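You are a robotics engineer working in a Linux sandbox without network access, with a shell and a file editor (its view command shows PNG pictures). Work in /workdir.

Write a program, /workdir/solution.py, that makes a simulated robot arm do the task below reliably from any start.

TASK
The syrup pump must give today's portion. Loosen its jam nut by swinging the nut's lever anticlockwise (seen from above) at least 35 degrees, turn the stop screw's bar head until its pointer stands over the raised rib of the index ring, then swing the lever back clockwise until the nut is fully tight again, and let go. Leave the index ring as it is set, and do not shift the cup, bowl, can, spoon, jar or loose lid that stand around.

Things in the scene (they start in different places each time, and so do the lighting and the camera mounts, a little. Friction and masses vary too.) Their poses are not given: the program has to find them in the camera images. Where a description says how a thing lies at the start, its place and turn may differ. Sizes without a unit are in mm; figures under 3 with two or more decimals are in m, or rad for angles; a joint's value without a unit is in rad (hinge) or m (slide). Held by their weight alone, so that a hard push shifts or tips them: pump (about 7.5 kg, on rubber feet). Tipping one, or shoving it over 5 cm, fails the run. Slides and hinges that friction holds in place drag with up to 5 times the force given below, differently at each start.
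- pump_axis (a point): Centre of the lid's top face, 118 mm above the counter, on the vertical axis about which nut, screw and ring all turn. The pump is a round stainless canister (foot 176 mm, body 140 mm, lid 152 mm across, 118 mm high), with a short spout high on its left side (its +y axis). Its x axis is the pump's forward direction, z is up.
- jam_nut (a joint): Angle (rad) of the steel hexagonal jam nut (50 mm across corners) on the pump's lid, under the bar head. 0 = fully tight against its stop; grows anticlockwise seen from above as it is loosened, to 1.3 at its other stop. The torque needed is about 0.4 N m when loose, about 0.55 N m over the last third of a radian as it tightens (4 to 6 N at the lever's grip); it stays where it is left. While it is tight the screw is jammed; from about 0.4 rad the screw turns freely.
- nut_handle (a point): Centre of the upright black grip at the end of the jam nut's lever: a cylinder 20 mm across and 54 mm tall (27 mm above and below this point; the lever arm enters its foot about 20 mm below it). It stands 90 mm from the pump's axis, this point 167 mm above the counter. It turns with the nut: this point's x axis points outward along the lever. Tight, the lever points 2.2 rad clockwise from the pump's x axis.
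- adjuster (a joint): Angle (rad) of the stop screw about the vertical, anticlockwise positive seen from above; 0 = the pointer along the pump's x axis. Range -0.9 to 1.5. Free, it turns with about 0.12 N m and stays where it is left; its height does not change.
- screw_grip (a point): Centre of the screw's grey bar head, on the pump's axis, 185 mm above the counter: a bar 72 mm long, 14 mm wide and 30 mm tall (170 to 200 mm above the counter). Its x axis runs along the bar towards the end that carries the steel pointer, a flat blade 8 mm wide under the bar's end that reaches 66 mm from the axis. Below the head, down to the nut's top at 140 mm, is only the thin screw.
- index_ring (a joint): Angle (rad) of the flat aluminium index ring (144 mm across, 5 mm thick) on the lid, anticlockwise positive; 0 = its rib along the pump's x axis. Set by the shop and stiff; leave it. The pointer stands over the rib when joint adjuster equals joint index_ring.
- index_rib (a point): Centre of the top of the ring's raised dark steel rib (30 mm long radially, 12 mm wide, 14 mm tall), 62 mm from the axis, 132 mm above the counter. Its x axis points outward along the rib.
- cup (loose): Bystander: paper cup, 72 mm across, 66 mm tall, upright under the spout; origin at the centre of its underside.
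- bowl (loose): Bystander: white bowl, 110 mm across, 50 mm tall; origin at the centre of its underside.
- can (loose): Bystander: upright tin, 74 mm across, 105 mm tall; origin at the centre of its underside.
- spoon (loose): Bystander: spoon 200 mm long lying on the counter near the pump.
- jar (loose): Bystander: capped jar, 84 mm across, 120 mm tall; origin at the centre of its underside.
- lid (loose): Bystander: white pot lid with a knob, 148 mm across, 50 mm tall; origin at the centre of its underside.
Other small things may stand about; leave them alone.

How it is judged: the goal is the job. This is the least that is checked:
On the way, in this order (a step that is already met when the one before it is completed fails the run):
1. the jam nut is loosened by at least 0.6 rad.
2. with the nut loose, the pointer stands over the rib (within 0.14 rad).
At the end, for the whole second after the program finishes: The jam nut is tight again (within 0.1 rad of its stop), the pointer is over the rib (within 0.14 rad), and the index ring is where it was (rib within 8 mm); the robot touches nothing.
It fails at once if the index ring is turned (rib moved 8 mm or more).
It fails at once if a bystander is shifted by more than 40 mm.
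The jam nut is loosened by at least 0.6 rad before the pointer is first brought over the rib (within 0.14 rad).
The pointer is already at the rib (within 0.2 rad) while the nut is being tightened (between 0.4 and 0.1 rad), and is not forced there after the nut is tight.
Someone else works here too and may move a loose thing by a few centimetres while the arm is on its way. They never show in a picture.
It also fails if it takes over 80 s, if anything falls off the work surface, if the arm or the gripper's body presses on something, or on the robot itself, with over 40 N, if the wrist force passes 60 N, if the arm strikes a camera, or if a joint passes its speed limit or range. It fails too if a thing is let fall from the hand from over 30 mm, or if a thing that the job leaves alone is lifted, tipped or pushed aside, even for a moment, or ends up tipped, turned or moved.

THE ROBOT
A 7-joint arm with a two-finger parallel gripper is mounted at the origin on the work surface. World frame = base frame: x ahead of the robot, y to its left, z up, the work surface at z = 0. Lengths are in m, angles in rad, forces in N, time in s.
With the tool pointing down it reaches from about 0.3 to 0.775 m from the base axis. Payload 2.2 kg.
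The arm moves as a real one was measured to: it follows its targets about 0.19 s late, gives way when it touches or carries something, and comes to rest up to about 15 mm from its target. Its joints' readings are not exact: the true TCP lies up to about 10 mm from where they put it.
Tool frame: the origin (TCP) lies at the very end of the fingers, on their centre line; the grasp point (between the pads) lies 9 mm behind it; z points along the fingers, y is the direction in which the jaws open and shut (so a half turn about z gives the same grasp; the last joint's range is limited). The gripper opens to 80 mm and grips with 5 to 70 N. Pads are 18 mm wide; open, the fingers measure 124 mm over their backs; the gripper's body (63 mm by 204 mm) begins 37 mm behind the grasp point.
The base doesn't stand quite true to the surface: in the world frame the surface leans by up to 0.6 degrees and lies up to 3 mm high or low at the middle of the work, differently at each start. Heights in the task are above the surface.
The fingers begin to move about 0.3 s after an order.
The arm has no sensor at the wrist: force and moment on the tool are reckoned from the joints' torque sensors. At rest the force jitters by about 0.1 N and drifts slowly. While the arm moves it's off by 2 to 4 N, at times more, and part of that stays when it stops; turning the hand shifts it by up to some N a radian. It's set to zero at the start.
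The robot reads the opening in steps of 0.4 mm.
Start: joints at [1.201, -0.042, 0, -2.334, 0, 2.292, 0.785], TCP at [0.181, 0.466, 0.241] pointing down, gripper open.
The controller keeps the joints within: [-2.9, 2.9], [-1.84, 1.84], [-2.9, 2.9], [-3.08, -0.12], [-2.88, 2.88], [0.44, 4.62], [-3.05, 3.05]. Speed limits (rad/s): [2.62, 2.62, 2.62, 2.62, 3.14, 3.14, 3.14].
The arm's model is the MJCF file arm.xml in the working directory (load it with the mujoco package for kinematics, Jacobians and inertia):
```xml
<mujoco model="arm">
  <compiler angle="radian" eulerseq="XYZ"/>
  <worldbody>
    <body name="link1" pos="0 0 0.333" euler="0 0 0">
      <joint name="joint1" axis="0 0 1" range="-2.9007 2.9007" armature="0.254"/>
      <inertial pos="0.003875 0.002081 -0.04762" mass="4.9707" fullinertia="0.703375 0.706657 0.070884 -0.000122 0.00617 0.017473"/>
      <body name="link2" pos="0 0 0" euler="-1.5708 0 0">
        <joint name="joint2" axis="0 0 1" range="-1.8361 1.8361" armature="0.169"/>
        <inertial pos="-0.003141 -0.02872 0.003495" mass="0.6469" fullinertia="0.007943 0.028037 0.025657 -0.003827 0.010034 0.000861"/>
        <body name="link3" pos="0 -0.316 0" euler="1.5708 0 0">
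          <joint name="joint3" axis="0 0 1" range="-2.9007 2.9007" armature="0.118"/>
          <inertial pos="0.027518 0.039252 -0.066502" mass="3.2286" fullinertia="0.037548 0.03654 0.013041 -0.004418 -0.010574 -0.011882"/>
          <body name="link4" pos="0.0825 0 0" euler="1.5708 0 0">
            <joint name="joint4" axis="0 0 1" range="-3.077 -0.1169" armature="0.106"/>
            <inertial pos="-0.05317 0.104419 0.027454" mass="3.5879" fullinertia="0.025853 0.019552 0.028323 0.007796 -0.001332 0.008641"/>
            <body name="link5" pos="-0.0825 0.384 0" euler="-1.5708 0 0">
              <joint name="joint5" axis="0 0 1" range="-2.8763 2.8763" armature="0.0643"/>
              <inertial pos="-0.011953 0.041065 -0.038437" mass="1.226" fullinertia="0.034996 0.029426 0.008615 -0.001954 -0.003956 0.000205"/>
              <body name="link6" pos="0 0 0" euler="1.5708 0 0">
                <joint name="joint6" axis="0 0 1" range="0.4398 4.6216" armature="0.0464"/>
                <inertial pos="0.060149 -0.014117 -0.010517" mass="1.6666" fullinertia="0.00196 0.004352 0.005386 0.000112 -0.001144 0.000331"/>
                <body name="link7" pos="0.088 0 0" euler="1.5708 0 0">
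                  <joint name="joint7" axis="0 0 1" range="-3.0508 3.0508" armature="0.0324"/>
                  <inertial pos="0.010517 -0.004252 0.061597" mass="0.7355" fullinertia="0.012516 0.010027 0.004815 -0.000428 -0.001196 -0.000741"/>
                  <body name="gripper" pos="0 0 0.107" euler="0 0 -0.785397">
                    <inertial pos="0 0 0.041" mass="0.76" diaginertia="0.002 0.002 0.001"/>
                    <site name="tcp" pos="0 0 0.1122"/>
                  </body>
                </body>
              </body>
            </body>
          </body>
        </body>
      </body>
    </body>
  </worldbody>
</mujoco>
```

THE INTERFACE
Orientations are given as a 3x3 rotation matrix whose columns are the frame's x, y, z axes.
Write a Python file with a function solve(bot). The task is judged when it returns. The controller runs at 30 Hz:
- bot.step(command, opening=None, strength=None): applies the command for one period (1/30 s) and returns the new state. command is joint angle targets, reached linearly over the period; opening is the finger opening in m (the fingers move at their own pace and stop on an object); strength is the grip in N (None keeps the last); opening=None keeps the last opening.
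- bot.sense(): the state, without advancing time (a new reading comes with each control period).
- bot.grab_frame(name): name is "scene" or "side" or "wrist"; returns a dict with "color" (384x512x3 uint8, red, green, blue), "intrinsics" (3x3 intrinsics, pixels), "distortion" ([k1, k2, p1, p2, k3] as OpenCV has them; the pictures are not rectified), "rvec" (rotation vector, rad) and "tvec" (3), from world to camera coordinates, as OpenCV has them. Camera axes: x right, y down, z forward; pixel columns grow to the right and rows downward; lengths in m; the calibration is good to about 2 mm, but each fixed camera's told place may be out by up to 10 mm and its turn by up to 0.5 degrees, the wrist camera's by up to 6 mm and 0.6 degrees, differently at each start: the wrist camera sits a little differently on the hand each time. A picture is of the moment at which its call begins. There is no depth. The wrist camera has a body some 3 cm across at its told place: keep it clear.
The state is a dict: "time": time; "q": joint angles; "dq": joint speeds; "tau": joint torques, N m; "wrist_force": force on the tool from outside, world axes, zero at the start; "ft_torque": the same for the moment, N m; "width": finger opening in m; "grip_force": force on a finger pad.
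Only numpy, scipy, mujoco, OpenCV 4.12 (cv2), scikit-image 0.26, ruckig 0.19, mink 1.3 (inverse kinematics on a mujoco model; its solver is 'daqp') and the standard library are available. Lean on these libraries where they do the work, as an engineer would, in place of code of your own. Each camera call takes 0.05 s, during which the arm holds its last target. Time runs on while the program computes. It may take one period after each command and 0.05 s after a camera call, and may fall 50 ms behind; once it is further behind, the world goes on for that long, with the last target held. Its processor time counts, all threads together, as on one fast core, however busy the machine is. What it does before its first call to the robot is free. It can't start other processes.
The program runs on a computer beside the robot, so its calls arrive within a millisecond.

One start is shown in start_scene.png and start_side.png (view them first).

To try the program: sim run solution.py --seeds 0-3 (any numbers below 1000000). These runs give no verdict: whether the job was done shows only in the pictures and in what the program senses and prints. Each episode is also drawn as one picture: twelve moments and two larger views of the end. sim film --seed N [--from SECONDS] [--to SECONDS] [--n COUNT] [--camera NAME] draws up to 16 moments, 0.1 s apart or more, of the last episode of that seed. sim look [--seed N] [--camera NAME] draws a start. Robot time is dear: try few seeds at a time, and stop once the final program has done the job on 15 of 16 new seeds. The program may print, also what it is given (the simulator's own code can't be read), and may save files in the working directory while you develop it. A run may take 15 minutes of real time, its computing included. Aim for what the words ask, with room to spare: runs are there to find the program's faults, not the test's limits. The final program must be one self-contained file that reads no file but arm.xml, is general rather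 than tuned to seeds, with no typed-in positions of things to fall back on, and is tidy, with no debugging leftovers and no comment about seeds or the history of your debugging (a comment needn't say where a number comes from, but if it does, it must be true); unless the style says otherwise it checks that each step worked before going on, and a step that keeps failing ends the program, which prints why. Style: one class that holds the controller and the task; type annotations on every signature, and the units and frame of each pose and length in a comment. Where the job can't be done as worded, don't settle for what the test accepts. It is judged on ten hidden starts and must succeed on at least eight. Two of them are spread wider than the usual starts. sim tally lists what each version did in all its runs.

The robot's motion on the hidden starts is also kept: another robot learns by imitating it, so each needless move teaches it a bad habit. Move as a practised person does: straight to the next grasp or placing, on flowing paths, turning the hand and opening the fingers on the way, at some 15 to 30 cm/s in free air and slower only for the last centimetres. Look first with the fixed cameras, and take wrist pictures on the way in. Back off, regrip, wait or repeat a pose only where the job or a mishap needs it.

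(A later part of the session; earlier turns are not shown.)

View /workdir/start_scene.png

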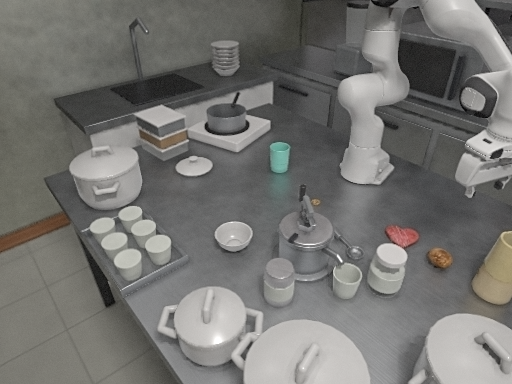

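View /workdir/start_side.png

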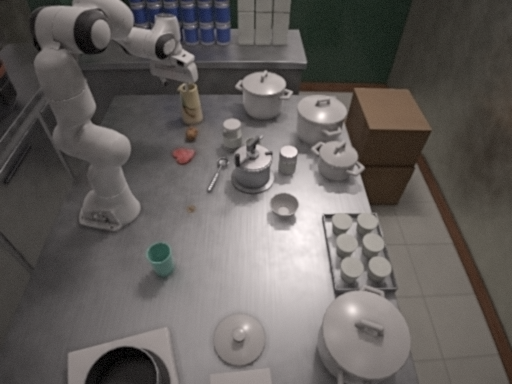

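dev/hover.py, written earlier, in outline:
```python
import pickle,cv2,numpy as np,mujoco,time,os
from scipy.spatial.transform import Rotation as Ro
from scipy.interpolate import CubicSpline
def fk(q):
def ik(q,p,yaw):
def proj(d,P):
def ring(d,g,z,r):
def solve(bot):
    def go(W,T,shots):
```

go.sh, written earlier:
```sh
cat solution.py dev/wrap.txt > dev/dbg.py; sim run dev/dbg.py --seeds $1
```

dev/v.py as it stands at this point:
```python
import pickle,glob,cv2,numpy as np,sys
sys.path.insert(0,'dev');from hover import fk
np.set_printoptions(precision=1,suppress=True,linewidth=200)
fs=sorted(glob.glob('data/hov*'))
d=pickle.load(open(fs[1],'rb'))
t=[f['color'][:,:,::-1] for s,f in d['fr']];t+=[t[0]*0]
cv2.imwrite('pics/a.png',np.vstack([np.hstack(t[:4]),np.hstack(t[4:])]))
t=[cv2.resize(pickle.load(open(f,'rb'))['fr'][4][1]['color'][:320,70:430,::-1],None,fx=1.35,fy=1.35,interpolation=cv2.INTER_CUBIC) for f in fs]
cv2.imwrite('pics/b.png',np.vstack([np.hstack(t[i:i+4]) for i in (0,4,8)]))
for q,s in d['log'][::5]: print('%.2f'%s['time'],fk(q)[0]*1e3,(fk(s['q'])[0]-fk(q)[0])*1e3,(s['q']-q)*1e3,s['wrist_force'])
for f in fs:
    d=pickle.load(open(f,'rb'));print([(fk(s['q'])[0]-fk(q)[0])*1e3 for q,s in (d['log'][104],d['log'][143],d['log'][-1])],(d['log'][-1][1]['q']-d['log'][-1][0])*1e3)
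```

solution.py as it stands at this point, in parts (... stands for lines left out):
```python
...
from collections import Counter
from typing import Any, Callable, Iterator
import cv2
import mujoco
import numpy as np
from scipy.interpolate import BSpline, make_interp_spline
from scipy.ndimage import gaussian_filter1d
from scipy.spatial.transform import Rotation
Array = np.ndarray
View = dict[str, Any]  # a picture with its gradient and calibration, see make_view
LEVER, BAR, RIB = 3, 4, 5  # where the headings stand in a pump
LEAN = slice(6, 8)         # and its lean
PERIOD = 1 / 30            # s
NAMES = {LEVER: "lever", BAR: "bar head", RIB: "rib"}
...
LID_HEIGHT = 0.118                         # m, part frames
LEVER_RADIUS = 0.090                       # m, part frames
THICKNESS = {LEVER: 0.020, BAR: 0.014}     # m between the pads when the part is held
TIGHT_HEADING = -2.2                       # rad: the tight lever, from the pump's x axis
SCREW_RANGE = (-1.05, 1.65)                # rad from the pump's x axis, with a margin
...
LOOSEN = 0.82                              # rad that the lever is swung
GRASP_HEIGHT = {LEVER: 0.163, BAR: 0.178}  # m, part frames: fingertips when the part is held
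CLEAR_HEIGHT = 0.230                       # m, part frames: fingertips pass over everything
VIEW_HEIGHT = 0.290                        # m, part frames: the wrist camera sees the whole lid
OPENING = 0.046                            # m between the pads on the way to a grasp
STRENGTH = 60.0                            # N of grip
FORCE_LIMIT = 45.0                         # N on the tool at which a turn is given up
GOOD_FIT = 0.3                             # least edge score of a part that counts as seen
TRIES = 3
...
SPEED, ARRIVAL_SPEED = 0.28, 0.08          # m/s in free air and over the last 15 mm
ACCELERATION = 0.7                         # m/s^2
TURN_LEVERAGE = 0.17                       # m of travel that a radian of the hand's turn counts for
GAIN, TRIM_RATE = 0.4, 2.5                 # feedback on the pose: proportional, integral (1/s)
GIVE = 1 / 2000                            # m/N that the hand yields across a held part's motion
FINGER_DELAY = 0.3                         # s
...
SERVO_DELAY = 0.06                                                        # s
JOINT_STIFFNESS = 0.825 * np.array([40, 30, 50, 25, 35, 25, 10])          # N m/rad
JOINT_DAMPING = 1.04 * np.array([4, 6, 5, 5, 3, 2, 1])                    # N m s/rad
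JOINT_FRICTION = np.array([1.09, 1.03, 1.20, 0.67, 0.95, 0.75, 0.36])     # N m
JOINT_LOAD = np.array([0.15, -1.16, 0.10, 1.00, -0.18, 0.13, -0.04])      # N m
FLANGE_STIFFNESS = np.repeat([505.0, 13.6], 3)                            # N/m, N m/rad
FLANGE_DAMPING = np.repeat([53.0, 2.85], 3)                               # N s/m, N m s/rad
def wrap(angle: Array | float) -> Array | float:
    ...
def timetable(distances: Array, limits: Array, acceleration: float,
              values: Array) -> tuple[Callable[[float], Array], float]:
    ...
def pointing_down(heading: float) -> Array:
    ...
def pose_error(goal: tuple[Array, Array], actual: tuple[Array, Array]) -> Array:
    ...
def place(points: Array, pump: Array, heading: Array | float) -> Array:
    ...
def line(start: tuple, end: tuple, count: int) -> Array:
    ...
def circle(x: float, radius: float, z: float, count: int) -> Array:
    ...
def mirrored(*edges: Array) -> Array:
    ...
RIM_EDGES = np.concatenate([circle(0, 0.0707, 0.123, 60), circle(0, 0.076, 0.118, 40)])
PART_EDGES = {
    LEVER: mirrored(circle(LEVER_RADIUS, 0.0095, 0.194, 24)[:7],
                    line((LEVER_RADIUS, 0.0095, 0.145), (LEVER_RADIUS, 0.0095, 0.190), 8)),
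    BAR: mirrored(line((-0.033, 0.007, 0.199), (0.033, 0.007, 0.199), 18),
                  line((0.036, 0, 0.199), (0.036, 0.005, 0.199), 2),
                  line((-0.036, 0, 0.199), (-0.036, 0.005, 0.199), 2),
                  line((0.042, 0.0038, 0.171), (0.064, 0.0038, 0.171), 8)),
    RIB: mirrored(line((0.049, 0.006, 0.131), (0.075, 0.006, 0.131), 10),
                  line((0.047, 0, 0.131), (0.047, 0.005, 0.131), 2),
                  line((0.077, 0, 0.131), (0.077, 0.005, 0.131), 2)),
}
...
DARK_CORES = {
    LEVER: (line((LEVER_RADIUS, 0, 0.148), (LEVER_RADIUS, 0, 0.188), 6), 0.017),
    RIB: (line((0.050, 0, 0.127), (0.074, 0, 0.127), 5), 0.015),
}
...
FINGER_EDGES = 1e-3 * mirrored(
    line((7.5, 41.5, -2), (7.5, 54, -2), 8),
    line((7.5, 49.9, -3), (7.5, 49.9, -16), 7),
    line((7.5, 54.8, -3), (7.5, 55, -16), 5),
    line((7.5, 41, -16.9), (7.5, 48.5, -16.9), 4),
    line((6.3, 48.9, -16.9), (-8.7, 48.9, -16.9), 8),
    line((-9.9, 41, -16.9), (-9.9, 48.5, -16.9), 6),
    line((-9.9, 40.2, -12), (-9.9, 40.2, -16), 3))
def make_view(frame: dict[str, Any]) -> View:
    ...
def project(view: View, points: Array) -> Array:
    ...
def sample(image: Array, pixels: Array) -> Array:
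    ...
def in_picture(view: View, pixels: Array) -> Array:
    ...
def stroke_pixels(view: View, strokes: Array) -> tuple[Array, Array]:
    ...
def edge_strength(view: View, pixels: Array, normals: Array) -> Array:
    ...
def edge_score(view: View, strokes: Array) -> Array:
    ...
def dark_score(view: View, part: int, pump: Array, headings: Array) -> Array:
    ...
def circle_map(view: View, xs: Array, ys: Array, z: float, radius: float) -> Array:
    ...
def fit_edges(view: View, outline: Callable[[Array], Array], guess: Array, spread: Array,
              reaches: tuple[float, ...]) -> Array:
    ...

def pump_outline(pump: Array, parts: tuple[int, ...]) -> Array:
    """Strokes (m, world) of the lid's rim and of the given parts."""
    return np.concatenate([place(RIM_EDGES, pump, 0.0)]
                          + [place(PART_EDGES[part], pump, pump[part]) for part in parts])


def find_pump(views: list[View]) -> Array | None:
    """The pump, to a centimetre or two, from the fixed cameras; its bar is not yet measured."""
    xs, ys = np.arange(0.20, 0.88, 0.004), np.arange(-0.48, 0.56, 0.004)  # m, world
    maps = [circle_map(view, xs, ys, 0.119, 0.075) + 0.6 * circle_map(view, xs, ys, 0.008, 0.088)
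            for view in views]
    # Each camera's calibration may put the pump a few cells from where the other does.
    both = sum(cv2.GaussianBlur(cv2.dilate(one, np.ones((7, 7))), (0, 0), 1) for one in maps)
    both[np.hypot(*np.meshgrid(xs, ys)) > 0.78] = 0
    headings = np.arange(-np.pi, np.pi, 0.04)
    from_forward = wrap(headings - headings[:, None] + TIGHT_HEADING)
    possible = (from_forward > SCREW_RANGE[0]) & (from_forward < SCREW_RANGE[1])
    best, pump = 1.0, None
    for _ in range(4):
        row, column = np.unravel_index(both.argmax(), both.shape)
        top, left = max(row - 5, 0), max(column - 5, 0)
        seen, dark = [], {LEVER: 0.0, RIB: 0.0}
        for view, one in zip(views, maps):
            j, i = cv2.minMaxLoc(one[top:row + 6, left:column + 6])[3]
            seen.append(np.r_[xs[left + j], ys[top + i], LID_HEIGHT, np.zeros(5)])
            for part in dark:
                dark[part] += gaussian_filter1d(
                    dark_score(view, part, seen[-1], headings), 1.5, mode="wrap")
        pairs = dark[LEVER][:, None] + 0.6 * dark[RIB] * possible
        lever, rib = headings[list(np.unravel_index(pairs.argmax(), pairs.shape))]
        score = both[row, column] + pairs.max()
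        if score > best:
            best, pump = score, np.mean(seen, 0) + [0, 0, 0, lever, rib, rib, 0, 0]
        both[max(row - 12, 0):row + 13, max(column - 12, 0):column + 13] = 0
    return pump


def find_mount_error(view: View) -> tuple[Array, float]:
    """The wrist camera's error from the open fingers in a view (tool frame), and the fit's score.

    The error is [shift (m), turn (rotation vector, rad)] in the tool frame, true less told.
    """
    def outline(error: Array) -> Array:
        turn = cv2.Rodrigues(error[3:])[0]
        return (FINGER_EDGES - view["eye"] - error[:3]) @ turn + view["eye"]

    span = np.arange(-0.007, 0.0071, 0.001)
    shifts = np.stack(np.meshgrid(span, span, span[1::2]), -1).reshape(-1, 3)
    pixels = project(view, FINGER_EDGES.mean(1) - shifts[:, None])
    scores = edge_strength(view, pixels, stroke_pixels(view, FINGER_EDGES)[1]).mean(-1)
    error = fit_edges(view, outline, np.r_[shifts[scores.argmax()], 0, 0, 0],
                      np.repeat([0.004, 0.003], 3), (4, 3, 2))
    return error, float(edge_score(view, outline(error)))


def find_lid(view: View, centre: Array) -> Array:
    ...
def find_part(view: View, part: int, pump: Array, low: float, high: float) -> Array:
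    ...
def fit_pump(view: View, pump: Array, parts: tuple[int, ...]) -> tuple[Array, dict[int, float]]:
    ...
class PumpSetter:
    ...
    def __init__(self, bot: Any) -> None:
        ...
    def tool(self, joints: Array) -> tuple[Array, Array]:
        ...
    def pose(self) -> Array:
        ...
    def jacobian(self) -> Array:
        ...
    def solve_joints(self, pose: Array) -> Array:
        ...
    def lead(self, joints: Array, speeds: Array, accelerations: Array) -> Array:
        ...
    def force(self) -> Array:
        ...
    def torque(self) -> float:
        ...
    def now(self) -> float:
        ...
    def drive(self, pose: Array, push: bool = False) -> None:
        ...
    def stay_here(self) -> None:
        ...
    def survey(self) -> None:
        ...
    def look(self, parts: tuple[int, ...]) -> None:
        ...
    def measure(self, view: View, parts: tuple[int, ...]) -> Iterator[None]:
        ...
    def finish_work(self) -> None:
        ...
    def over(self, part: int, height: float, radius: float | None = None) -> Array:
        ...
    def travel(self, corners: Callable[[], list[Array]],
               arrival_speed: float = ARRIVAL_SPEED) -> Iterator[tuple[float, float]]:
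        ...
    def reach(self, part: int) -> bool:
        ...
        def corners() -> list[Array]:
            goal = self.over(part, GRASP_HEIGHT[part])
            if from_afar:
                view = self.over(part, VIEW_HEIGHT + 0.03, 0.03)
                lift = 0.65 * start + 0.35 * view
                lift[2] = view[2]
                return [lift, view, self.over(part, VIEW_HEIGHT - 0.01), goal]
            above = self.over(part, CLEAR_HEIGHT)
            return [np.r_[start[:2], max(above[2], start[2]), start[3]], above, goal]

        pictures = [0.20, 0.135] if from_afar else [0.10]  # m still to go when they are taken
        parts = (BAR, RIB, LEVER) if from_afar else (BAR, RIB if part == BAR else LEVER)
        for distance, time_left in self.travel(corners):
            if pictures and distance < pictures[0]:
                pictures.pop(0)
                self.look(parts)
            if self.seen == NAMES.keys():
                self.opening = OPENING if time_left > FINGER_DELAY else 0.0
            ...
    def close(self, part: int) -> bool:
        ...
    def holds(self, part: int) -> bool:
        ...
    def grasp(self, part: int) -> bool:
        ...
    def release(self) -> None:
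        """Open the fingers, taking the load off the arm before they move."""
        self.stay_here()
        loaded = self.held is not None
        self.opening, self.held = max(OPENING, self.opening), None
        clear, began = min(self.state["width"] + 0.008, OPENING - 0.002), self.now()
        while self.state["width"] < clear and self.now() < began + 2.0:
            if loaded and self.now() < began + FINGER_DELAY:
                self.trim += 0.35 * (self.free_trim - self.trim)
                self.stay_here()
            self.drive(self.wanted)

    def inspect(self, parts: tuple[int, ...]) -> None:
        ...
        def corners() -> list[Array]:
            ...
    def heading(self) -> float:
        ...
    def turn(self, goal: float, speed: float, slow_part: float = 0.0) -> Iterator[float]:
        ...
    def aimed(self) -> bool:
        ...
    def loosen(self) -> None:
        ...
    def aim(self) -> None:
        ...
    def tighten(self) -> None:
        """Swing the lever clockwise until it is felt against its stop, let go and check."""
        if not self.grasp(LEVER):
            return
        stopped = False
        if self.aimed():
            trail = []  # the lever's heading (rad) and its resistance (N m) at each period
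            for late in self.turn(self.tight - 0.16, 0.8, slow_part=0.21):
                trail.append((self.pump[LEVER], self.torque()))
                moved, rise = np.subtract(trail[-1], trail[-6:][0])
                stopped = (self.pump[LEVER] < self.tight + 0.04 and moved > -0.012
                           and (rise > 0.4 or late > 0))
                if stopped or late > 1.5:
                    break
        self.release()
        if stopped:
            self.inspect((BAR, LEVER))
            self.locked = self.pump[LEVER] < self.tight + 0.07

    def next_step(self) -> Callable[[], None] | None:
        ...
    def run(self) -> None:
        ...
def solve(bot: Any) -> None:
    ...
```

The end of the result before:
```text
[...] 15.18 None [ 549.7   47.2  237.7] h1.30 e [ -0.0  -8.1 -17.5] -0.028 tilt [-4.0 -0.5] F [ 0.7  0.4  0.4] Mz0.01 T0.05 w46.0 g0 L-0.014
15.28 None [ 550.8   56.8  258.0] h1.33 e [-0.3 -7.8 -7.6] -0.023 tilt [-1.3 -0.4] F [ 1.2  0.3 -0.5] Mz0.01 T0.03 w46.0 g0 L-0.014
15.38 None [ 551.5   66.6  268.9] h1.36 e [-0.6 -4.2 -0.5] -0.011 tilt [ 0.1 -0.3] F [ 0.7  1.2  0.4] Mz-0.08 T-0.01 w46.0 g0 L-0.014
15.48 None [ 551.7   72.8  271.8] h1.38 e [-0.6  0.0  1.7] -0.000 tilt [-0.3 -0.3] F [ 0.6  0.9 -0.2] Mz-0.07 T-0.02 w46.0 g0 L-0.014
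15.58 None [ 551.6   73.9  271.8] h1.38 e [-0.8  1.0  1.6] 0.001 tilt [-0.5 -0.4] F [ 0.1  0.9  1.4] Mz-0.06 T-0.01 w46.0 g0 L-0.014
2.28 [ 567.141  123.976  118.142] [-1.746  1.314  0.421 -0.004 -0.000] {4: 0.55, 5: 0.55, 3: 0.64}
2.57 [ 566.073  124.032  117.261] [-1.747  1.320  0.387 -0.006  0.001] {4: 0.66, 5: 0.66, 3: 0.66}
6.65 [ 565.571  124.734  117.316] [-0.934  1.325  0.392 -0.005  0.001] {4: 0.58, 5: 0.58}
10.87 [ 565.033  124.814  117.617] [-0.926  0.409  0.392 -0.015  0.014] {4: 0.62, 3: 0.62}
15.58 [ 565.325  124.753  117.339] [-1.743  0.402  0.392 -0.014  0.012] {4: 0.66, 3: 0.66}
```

```bash
cd /workdir; python - <<'E'
s=open('solution.py').read()
def rep(a,b):
    global s
    assert s.count(a)==1,a
    s=s.replace(a,b)
rep('''            trail = []  # the lever's heading (rad) and its resistance (N m) at each period
''','''            headings, torques = [], []  # rad and N m at each period
''')
rep('''                trail.append((self.pump[LEVER], self.torque()))
                moved, rise = np.subtract(trail[-1], trail[-6:][0])
                stopped = (self.pump[LEVER] < self.tight + 0.04 and moved > -0.012
                           and (rise > 0.4 or late > 0))
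''','''                headings.append(self.pump[LEVER])
                torques.append(self.torque())
                stalled = headings[-1] < self.tight + 0.04 and np.ptp(headings[-5:]) < 0.012
                stopped = stalled and (torques[-1] > min(torques[-10:]) + 0.4 or late > 0)
''')
rep("time_left > FINGER_DELAY else","time_left > FINGER_DELAY + 0.2 else")
rep('min(self.state["width"] + 0.008,','min(self.state["width"] + 0.004,')
open('solution.py','w').write(s)
E
cat > dev/fp.py <<'E'
import pickle,glob,cv2,numpy as np,sys,time
sys.path[:0]=['dev','.'];from hover import fk
import solution as S
from solution import *
np.set_printoptions(precision=2,suppress=True,linewidth=200)
src=open('solution.py').read();a=src.index('def find_pump');b=src.index('def find_mount_error')
exec(src[a:b].replace("        if score > best:","        o=np.abs(wrap(headings-lever))>.5;print('  %.2f+%.2f (other lever %.2f)'%(both[row,column],pairs.max(),pairs[o].max()),end='')\n        if score > best:"))
for f in sorted(glob.glob('data/hov*')):
    d=pickle.load(open(f,'rb'))
    p=find_pump([make_view(d[n]) for n in ('scene','side')]);print()
    v=make_view(d['wrist']);P,R=fk(d['s']['q']);v['eye']=R.T@(v['eye']-P);v['turn']=R.T@v['turn'];sh,_=find_mount_error(v)
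    for i in (2,3):
        s,fr=d['fr'][i];v=make_view(fr);R=fk(s['q'])[1];v['eye']=v['eye']+R@sh[:3];v['turn']=cv2.Rodrigues(R@sh[3:])[0]@v['turn']
        e=p.copy();e[:3]=find_lid(v,p[:3]);e,_=fit_pump(v,e,());e[LEAN]=0
        for k in (BAR,RIB): e=find_part(v,k,e,*(p[3]+2.2+np.array(SCREW_RANGE)))
        e=find_part(v,LEVER,e,p[3]-.5,p[3]+.5);e,sc=fit_pump(v,e,(3,4,5));o=''
        for k in (3,4,5):
            fs=[]
            for lo,hi in ((e[k]-1.2,e[k]-.3),(e[k]+.3,e[k]+1.2)):
                g,s2=fit_pump(v,find_part(v,k,e,lo,hi),(3,4,5));fs.append([s2[k],dark_score(v,k,g,g[k]) if k!=4 else 0])
            o+=' | %d true %.2f %.2f false %s'%(k,sc[k],dark_score(v,k,e,e[k]) if k!=4 else 0,np.max(fs,0))
        print('      ',o)
E
OMP_NUM_THREADS=1 python dev/fp.py
cat > dev/summ.py <<'E'
import pickle,sys,glob,os,numpy as np,cv2
sys.path[:0]=['dev','.'];from hover import fk
from solution import *
np.set_printoptions(precision=2,suppress=True,linewidth=220)
T=[]
for f in sorted(glob.glob('data/run_*'),key=os.path.getmtime)[-int(sys.argv[1]):]:
    d=pickle.load(open(f,'rb'));L=d['log'];print(f,'mount',d['mount'][:3]*1e3,'coarse',L[0]['pump'][3:6])
    i=0
    while i<len(L):
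        if L[i]['held'] is None:i+=1;continue
        j=i
        while j<len(L) and L[j]['held'] is not None:j+=1
        S=L[i:j];F=np.array([s['wrist_force']-S[0]['wrist_force'] for s in S]);P=[fk(s['q']) for s in S]
        Tq=np.array([s['ft_torque'][2]-S[0]['ft_torque'][2]+np.cross(p[0]-s['pump'][:3],f_)[2] for s,p,f_ in zip(S,P,F)])
        k=S[0]['held'];ref=S[-1]['tight'] if k==3 else S[-1]['pump'][5]
        print('   ',k,'%.1f-%.1f'%(S[0]['time'],S[-1]['time']),'Fmax %.1f'%np.linalg.norm(F,axis=1).max(),'T med %.2f max %.2f'%(np.median(Tq),np.abs(Tq).max()),'end %.3f'%(L[j]['pump'][k]-ref),'w %.1f..%.1f'%(S[8]['width']*1e3,S[-1]['width']*1e3),'closing shift',P[0][1].T@(P[8][0]-P[0][0])*1e3,'tilt %.3f'%max(np.hypot(*p[1][:2,2]) for p in P));i=j
    for eye,turn,parts,e,sc in d['fits']: print('       ',e[:3]*1e3,e[3:6],{k:round(v,2) for k,v in sc.items()})
    T.append([x for x in d['fr'] if x[0]=='wrist'][-1][2]['color'][:330,60:460,::-1])
while len(T)%4:T.append(T[0]*0)
cv2.imwrite('pics/a.png',np.vstack([np.hstack(T[i:i+4]) for i in range(0,len(T),4)]))
E
sh dev/go.sh 4-11 | grep -v drawn; python dev/summ.py 8
```

View /workdir/pics/a.png

```text
  1.19+0.95 (other lever 0.30)  0.81+0.03 (other lever -0.02)  0.75+0.14 (other lever 0.13)  0.74+0.11 (other lever 0.09)
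        | 3 true 0.62 0.60 false [0.04 0.18] | 4 true 0.62 0.00 false [0.23 0.  ] | 5 true 0.62 0.51 false [0.42 0.03]
        | 3 true 0.63 0.60 false [0.13 0.17] | 4 true 0.63 0.00 false [0.29 0.  ] | 5 true 0.63 0.53 false [0.04 0.09]
  1.40+1.15 (other lever 0.47)  0.73+-0.03 (other lever -0.04)  0.70+0.11 (other lever 0.08)  0.68+0.06 (other lever 0.06)
        | 3 true 0.62 0.60 false [0.11 0.03] | 4 true 0.60 0.00 false [0.2 0. ] | 5 true 0.62 0.49 false [0.21 0.06]
        | 3 true 0.69 0.59 false [0.11 0.1 ] | 4 true 0.68 0.00 false [0.21 0.  ] | 5 true 0.69 0.48 false [0.36 0.04]
  1.34+1.00 (other lever 0.48)  0.73+0.40 (other lever 0.07)  0.71+0.09 (other lever -0.02)  0.67+0.05 (other lever 0.02)
        | 3 true 0.64 0.56 false [0.37 0.32] | 4 true 0.59 0.00 false [0.25 0.  ] | 5 true 0.64 0.51 false [0.25 0.06]
        | 3 true 0.65 0.53 false [0.29 0.21] | 4 true 0.64 0.00 false [0.25 0.  ] | 5 true 0.65 0.47 false [0.48 0.06]
  1.35+1.44 (other lever 0.57)  0.66+0.04 (other lever 0.01)  0.66+0.49 (other lever 0.36)  0.63+-0.01 (other lever -0.03)
        | 3 true 0.51 0.48 false [0.06 0.24] | 4 true 0.53 0.00 false [0.19 0.  ] | 5 true 0.57 0.55 false [0.17 0.03]
        | 3 true 0.65 0.57 false [0.16 0.08] | 4 true 0.64 0.00 false [0.19 0.  ] | 5 true 0.65 0.58 false [ 0.18 -0.03]
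  1.52+0.94 (other lever 0.38)  0.76+0.04 (other lever 0.02)  0.69+0.23 (other lever 0.08)  0.68+0.02 (other lever 0.02)
        | 3 true 0.63 0.60 false [0.17 0.04] | 4 true 0.60 0.00 false [0.2 0. ] | 5 true 0.63 0.44 false [ 0.23 -0.09]
        | 3 true 0.68 0.59 false [ 0.24 -0.01] | 4 true 0.60 0.00 false [0.24 0.  ] | 5 true 0.68 0.45 false [0.29 0.06]
  1.18+1.06 (other lever 0.47)  0.82+0.37 (other lever 0.20)  0.66+0.13 (other lever 0.03)  0.62+0.26 (other lever 0.22)
        | 3 true 0.52 0.52 false [0.21 0.24] | 4 true 0.44 0.00 false [0.21 0.  ] | 5 true 0.70 0.50 false [0.21 0.05]
        | 3 true 0.67 0.40 false [0.05 0.25] | 4 true 0.65 0.00 false [0.23 0.  ] | 5 true 0.67 0.57 false [0.57 0.04]
  1.11+1.38 (other lever 0.49)  0.78+0.38 (other lever 0.36)  0.70+0.06 (other lever 0.02)  0.65+0.17 (other lever 0.10)
        | 3 true 0.49 0.60 false [0.25 0.27] | 4 true 0.44 0.00 false [0.25 0.  ] | 5 true 0.49 0.52 false [0.09 0.21]
        | 3 true 0.54 0.60 false [0.29 0.29] | 4 true 0.54 0.00 false [0.31 0.  ] | 5 true 0.54 0.52 false [0.22 0.18]
  1.34+1.36 (other lever 0.57)  0.75+0.17 (other lever 0.13)  0.74+0.30 (other lever 0.03)  0.74+0.05 (other lever 0.05)
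        | 3 true 0.72 0.60 false [0.3  0.02] | 4 true 0.70 0.00 false [0.2 0. ] | 5 true 0.72 0.43 false [0.29 0.12]
        | 3 true 0.77 0.60 false [0.13 0.05] | 4 true 0.67 0.00 false [0.24 0.  ] | 5 true 0.77 0.48 false [0.38 0.07]
  1.04+1.37 (other lever 0.59)  0.70+0.03 (other lever -0.04)  0.70+0.22 (other lever 0.19)  0.70+0.28 (other lever 0.15)
        | 3 true 0.64 0.60 false [0.32 0.41] | 4 true 0.61 0.00 false [0.18 0.  ] | 5 true 0.64 0.51 false [0.2  0.12]
        | 3 true 0.69 0.60 false [0.14 0.36] | 4 true 0.69 0.00 false [0.25 0.  ] | 5 true 0.69 0.55 false [0.44 0.02]
  1.12+1.23 (other lever 0.36)  0.72+0.08 (other lever 0.02)  0.71+0.07 (other lever 0.02)  0.60+0.09 (other lever 0.07)
        | 3 true 0.63 0.54 false [0.21 0.14] | 4 true 0.62 0.00 false [0.21 0.  ] | 5 true 0.58 0.39 false [0.2  0.07]
        | 3 true 0.68 0.59 false [0.08 0.27] | 4 true 0.68 0.00 false [0.19 0.  ] | 5 true 0.68 0.38 false [ 0.37 -0.01]
  1.26+1.53 (other lever 0.72)  0.73+0.41 (other lever 0.39)  0.69+0.29 (other lever 0.02)  0.68+0.02 (other lever 0.00)
        | 3 true 0.56 0.59 false [0.14 0.19] | 4 true 0.36 0.00 false [0.17 0.  ] | 5 true 0.56 0.52 false [ 0.24 -0.02]
        | 3 true 0.59 0.51 false [0.15 0.26] | 4 true 0.59 0.00 false [0.19 0.  ] | 5 true 0.59 0.52 false [ 0.33 -0.02]
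  1.58+1.34 (other lever 0.57)  0.92+0.30 (other lever 0.21)  0.76+0.23 (other lever 0.10)  0.75+-0.01 (other lever -0.03)
        | 3 true 0.63 0.60 false [0.23 0.33] | 4 true 0.45 0.00 false [0.25 0.  ] | 5 true 0.63 0.43 false [ 0.26 -0.03]
        | 3 true 0.69 0.60 false [0.14 0.26] | 4 true 0.67 0.00 false [0.23 0.  ] | 5 true 0.69 0.48 false [0.36 0.12]
seed 4: ran (16.22 s, 0.06 s of it while the program computed)
  peaks (forces smoothed over 0.04 s; joint_speed as a share of its limit): {'wrist_N': 6.99, 'joint_speed': 0.55}
  printed:
    Done in 3 steps: pointer +0.047 rad from the rib, lever +0.005 rad from tight.
    data/run_0.540_0.080.pkl
seed 5: ran (16.22 s, 0.06 s of it while the program computed)
  peaks (forces smoothed over 0.04 s; joint_speed as a share of its limit): {'wrist_N': 5.71, 'joint_speed': 0.55}
  printed:
    Done in 3 steps: pointer +0.031 rad from the rib, lever +0.014 rad from tight.
    data/run_0.586_0.072.pkl
seed 6: ran (16.3 s, 0.07 s of it while the program computed)
  peaks (forces smoothed over 0.04 s; joint_speed as a share of its limit): {'wrist_N': 8.7, 'joint_speed': 0.55}
  printed:
    Done in 3 steps: pointer +0.019 rad from the rib, lever -0.000 rad from tight.
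    data/run_0.550_0.038.pkl
seed 7: ran (15.69 s, 0.06 s of it while the program computed)
  peaks (forces smoothed over 0.04 s; joint_speed as a share of its limit): {'wrist_N': 9.4, 'joint_speed': 0.56}
  printed:
    Done in 3 steps: pointer +0.018 rad from the rib, lever +0.006 rad from tight.
    data/run_0.494_0.094.pkl
seed 8: ran (16.12 s, 0.05 s of it while the program computed)
  peaks (forces smoothed over 0.04 s; joint_speed as a share of its limit): {'wrist_N': 6.65, 'joint_speed': 0.56}
  printed:
    Done in 3 steps: pointer +0.022 rad from the rib, lever +0.005 rad from tight.
    data/run_0.468_0.100.pkl
seed 9: ran (16.66 s, 0.06 s of it while the program computed)
  peaks (forces smoothed over 0.04 s; joint_speed as a share of its limit): {'wrist_N': 5.93, 'joint_speed': 0.55}
  printed:
    Done in 3 steps: pointer +0.024 rad from the rib, lever -0.010 rad from tight.
    data/run_0.582_0.090.pkl
seed 10: ran (16.1 s)
  peaks (forces smoothed over 0.04 s; joint_speed as a share of its limit): {'wrist_N': 8.06, 'joint_speed': 0.55}
  printed:
    Done in 3 steps: pointer +0.062 rad from the rib, lever +0.011 rad from tight.
    data/run_0.502_0.130.pkl
seed 11: ran (15.87 s)
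  peaks (forces smoothed over 0.04 s; joint_speed as a share of its limit): {'wrist_N': 7.02, 'joint_speed': 0.55}
  printed:
    Done in 3 steps: pointer +0.036 rad from the rib, lever +0.004 rad from tight.
    data/run_0.524_0.042.pkl
8 run
data/run_0.586_0.072.pkl mount [-4.38 -1.6  -3.33] coarse [-2.42 -0.22 -0.22]
    3 3.7-5.4 Fmax 3.9 T med -0.56 max 0.94 end 0.812 w 19.1..19.1 closing shift [-0.14 -0.01  0.09] tilt 0.002
    4 7.5-8.9 Fmax 5.4 T med -0.02 max 0.43 end 0.023 w 14.0..14.0 closing shift [-0.33  0.96 -0.15] tilt 0.001
    3 11.4-13.4 Fmax 8.9 T med 0.74 max 1.92 end -0.013 w 19.1..19.1 closing shift [ 0.   -0.02 -0.02] tilt 0.004
        [589.45  65.49 119.43] [-2.42  0.51 -0.31] {4: 0.53, 5: 0.67, 3: 0.67}
        [588.26  65.29 118.01] [-2.41  0.55 -0.31] {4: 0.69, 5: 0.69, 3: 0.69}
        [587.21  66.23 118.1 ] [-1.61  0.54 -0.31] {4: 0.62, 5: 0.62}
        [587.12  66.13 118.09] [-1.58 -0.28 -0.31] {4: 0.57, 3: 0.57}
        [587.89  65.98 117.91] [-2.41 -0.28 -0.31] {4: 0.64, 3: 0.72}
data/run_0.494_0.094.pkl mount [-0.27  1.41  1.15] coarse [-2.58 -0.14 -0.14]
    3 3.4-5.1 Fmax 5.9 T med -0.38 max 0.54 end 0.814 w 19.1..19.1 closing shift [-0.12 -0.08  0.11] tilt 0.003
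    4 7.1-8.4 Fmax 17.1 T med 0.36 max 0.59 end 0.022 w 14.4..14.0 closing shift [-0.24  0.21 -1.02] tilt 0.002
    3 10.7-12.9 Fmax 10.9 T med 0.51 max 1.72 end -0.030 w 19.1..19.1 closing shift [-0.   -0.19  0.02] tilt 0.003
        [501.76  77.48 120.03] [-2.47  0.59 -0.09] {4: 0.55, 5: 0.68, 3: 0.68}
        [499.99  77.75 119.01] [-2.47  0.63 -0.09] {4: 0.61, 5: 0.67, 3: 0.67}
        [499.2   77.8  118.61] [-1.66  0.63 -0.09] {4: 0.56, 5: 0.62}
        [499.09  78.02 119.27] [-1.64 -0.06 -0.09] {4: 0.65, 3: 0.65}
        [499.52  78.26 119.12] [-2.47 -0.07 -0.09] {4: 0.67, 3: 0.7}
data/run_0.550_0.038.pkl mount [-0.5  -2.09  4.09] coarse [-2.38  0.1   0.1 ]
    3 3.8-5.4 Fmax 4.7 T med -0.63 max 1.09 end 0.816 w 19.1..19.1 closing shift [-0.12 -0.13  0.14] tilt 0.003
    4 7.4-9.0 Fmax 16.4 T med 0.53 max 1.26 end 0.025 w 14.0..14.0 closing shift [-0.38  0.27 -1.08] tilt 0.004
    3 11.4-13.5 Fmax 10.6 T med 0.98 max 2.72 end -0.024 w 19.1..19.1 closing shift [-0.03 -0.22  0.04] tilt 0.004
        [547.16  34.86 120.25] [-2.32  1.01 -0.07] {4: 0.6, 5: 0.65, 3: 0.65}
        [545.78  35.23 119.44] [-2.32  1.02 -0.07] {4: 0.63, 5: 0.7, 3: 0.7}
        [545.92  35.8  119.53] [-1.51  1.02 -0.07] {4: 0.57, 5: 0.57}
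        [545.34  35.83 120.02] [-1.5  -0.06 -0.07] {4: 0.62, 3: 0.62}
        [545.98  36.07 119.95] [-2.32 -0.06 -0.07] {4: 0.72, 3: 0.72}
data/run_0.540_0.080.pkl mount [-0.51 -0.54 -5.55] coarse [-2.42 -0.22 -0.22]
    3 3.6-5.3 Fmax 3.6 T med -0.38 max 0.62 end 0.809 w 19.1..19.1 closing shift [-0.13 -0.04  0.1 ] tilt 0.003
    4 7.2-8.9 Fmax 6.8 T med 0.35 max 0.65 end 0.024 w 14.0..14.0 closing shift [-0.42  0.75 -0.31] tilt 0.001
    3 11.3-13.4 Fmax 7.3 T med 0.59 max 1.50 end -0.022 w 19.1..19.1 closing shift [-0.01 -0.05 -0.01] tilt 0.003
        [551.02  76.27 121.8 ] [-2.43  0.88 -0.25] {4: 0.7, 5: 0.7, 3: 0.7}
        [549.33  76.53 120.84] [-2.43  0.89 -0.26] {4: 0.68, 5: 0.74, 3: 0.74}
        [548.86  76.76 120.77] [-1.62  0.89 -0.26] {4: 0.68, 5: 0.68}
        [548.5   76.83 121.17] [-1.61 -0.22 -0.26] {4: 0.68, 3: 0.68}
        [549.35  76.99 121.26] [-2.43 -0.21 -0.26] {4: 0.74, 3: 0.75}
data/run_0.502_0.130.pkl mount [ 3.65  3.37 -2.92] coarse [-2.42 -0.5  -0.5 ]
    3 3.3-5.0 Fmax 5.0 T med -0.55 max 1.07 end 0.809 w 19.1..19.1 closing shift [-0.15 -0.08  0.13] tilt 0.003
    4 7.1-8.7 Fmax 6.9 T med 0.32 max 0.61 end 0.024 w 14.0..14.0 closing shift [-0.22  0.66 -0.03] tilt 0.000
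    3 11.2-13.3 Fmax 9.5 T med 0.78 max 2.04 end -0.018 w 19.1..19.1 closing shift [ 0.   -0.02  0.01] tilt 0.003
        [507.49 106.45 120.21] [-2.43  0.56 -0.46] {4: 0.55, 5: 0.64, 3: 0.64}
        [506.38 106.63 119.85] [-2.43  0.55 -0.46] {4: 0.61, 5: 0.64, 3: 0.64}
        [505.14 107.1  120.06] [-1.63  0.58 -0.46] {4: 0.64, 5: 0.64}
        [504.58 107.36 119.82] [-1.62 -0.42 -0.46] {4: 0.67, 3: 0.67}
        [505.76 107.64 119.68] [-2.43 -0.4  -0.46] {4: 0.64, 3: 0.64}
data/run_0.468_0.100.pkl mount [0.85 2.12 0.63] coarse [-1.94  0.22  0.22]
    3 3.4-5.1 Fmax 7.0 T med -0.09 max 0.51 end 0.819 w 19.1..19.1 closing shift [-0.11 -0.29  0.23] tilt 0.002
    4 7.0-8.8 Fmax 8.5 T med -0.07 max 0.40 end 0.023 w 14.0..14.0 closing shift [-0.08 -0.35 -0.1 ] tilt 0.001
    3 11.2-13.3 Fmax 6.5 T med 0.25 max 1.08 end -0.023 w 19.1..19.1 closing shift [-0.03 -0.15  0.02] tilt 0.007
        [464.83  94.23 117.88] [-1.92  1.39  0.22] {4: 0.59, 5: 0.59, 3: 0.59}
        [463.28  95.19 117.4 ] [-1.92  1.39  0.21] {4: 0.59, 5: 0.59, 3: 0.59}
        [462.9   98.19 117.46] [-1.09  1.38  0.2 ] {4: 0.55, 5: 0.55}
        [462.12  96.71 117.65] [-1.08  0.22  0.2 ] {4: 0.64, 3: 0.64}
        [462.59  96.93 118.22] [-1.91  0.22  0.2 ] {4: 0.61, 3: 0.61}
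data/run_0.582_0.090.pkl mount [-0.24 -2.48  1.23] coarse [-2.46 -0.46 -0.46]
    3 3.7-5.3 Fmax 5.8 T med -0.50 max 0.90 end 0.807 w 19.1..19.1 closing shift [-0.19 -0.05  0.15] tilt 0.007
    4 7.3-9.2 Fmax 6.9 T med 0.34 max 0.57 end 0.025 w 14.0..14.0 closing shift [-0.2   0.54 -0.42] tilt 0.002
    3 11.7-13.8 Fmax 9.9 T med 0.78 max 2.30 end -0.035 w 19.1..19.1 closing shift [-0.   -0.07  0.01] tilt 0.007
        [591.61  76.17 118.76] [-2.46  0.76 -0.48] {4: 0.33, 5: 0.56, 3: 0.56}
        [589.22  76.51 116.86] [-2.44  0.79 -0.48] {4: 0.51, 5: 0.54, 3: 0.54}
        [588.49  78.12 116.92] [-1.65  0.78 -0.48] {4: 0.52, 5: 0.52}
        [586.95  76.97 116.83] [-1.62 -0.46 -0.48] {4: 0.52, 3: 0.52}
        [588.78  77.18 117.12] [-2.46 -0.46 -0.48] {4: 0.57, 3: 0.57}
data/run_0.524_0.042.pkl mount [ 5.31 -1.77 -2.69] coarse [-2.7  -0.22 -0.22]
    3 3.6-5.3 Fmax 5.2 T med -0.22 max 0.35 end 0.815 w 19.1..19.1 closing shift [-0.21 -0.1   0.17] tilt 0.003
    4 7.3-8.5 Fmax 6.2 T med 0.50 max 0.58 end 0.019 w 14.0..14.0 closing shift [-0.24  1.08 -0.04] tilt 0.001
    3 10.8-13.1 Fmax 6.6 T med 0.44 max 1.49 end -0.030 w 19.1..19.1 closing shift [-0.03 -0.29  0.05] tilt 0.004
        [525.47  33.61 115.71] [-2.65  0.24 -0.24] {4: 0.37, 5: 0.41, 3: 0.41}
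        [522.6   35.11 114.59] [-2.66  0.35 -0.25] {4: 0.48, 5: 0.52, 3: 0.52}
        [523.39  38.71 115.09] [-1.86  0.32 -0.28] {4: 0.49, 5: 0.49}
        [521.29  37.09 115.42] [-1.82 -0.23 -0.28] {4: 0.55, 3: 0.55}
        [522.91  37.3  114.99] [-2.67 -0.24 -0.28] {4: 0.55, 3: 0.55}
```

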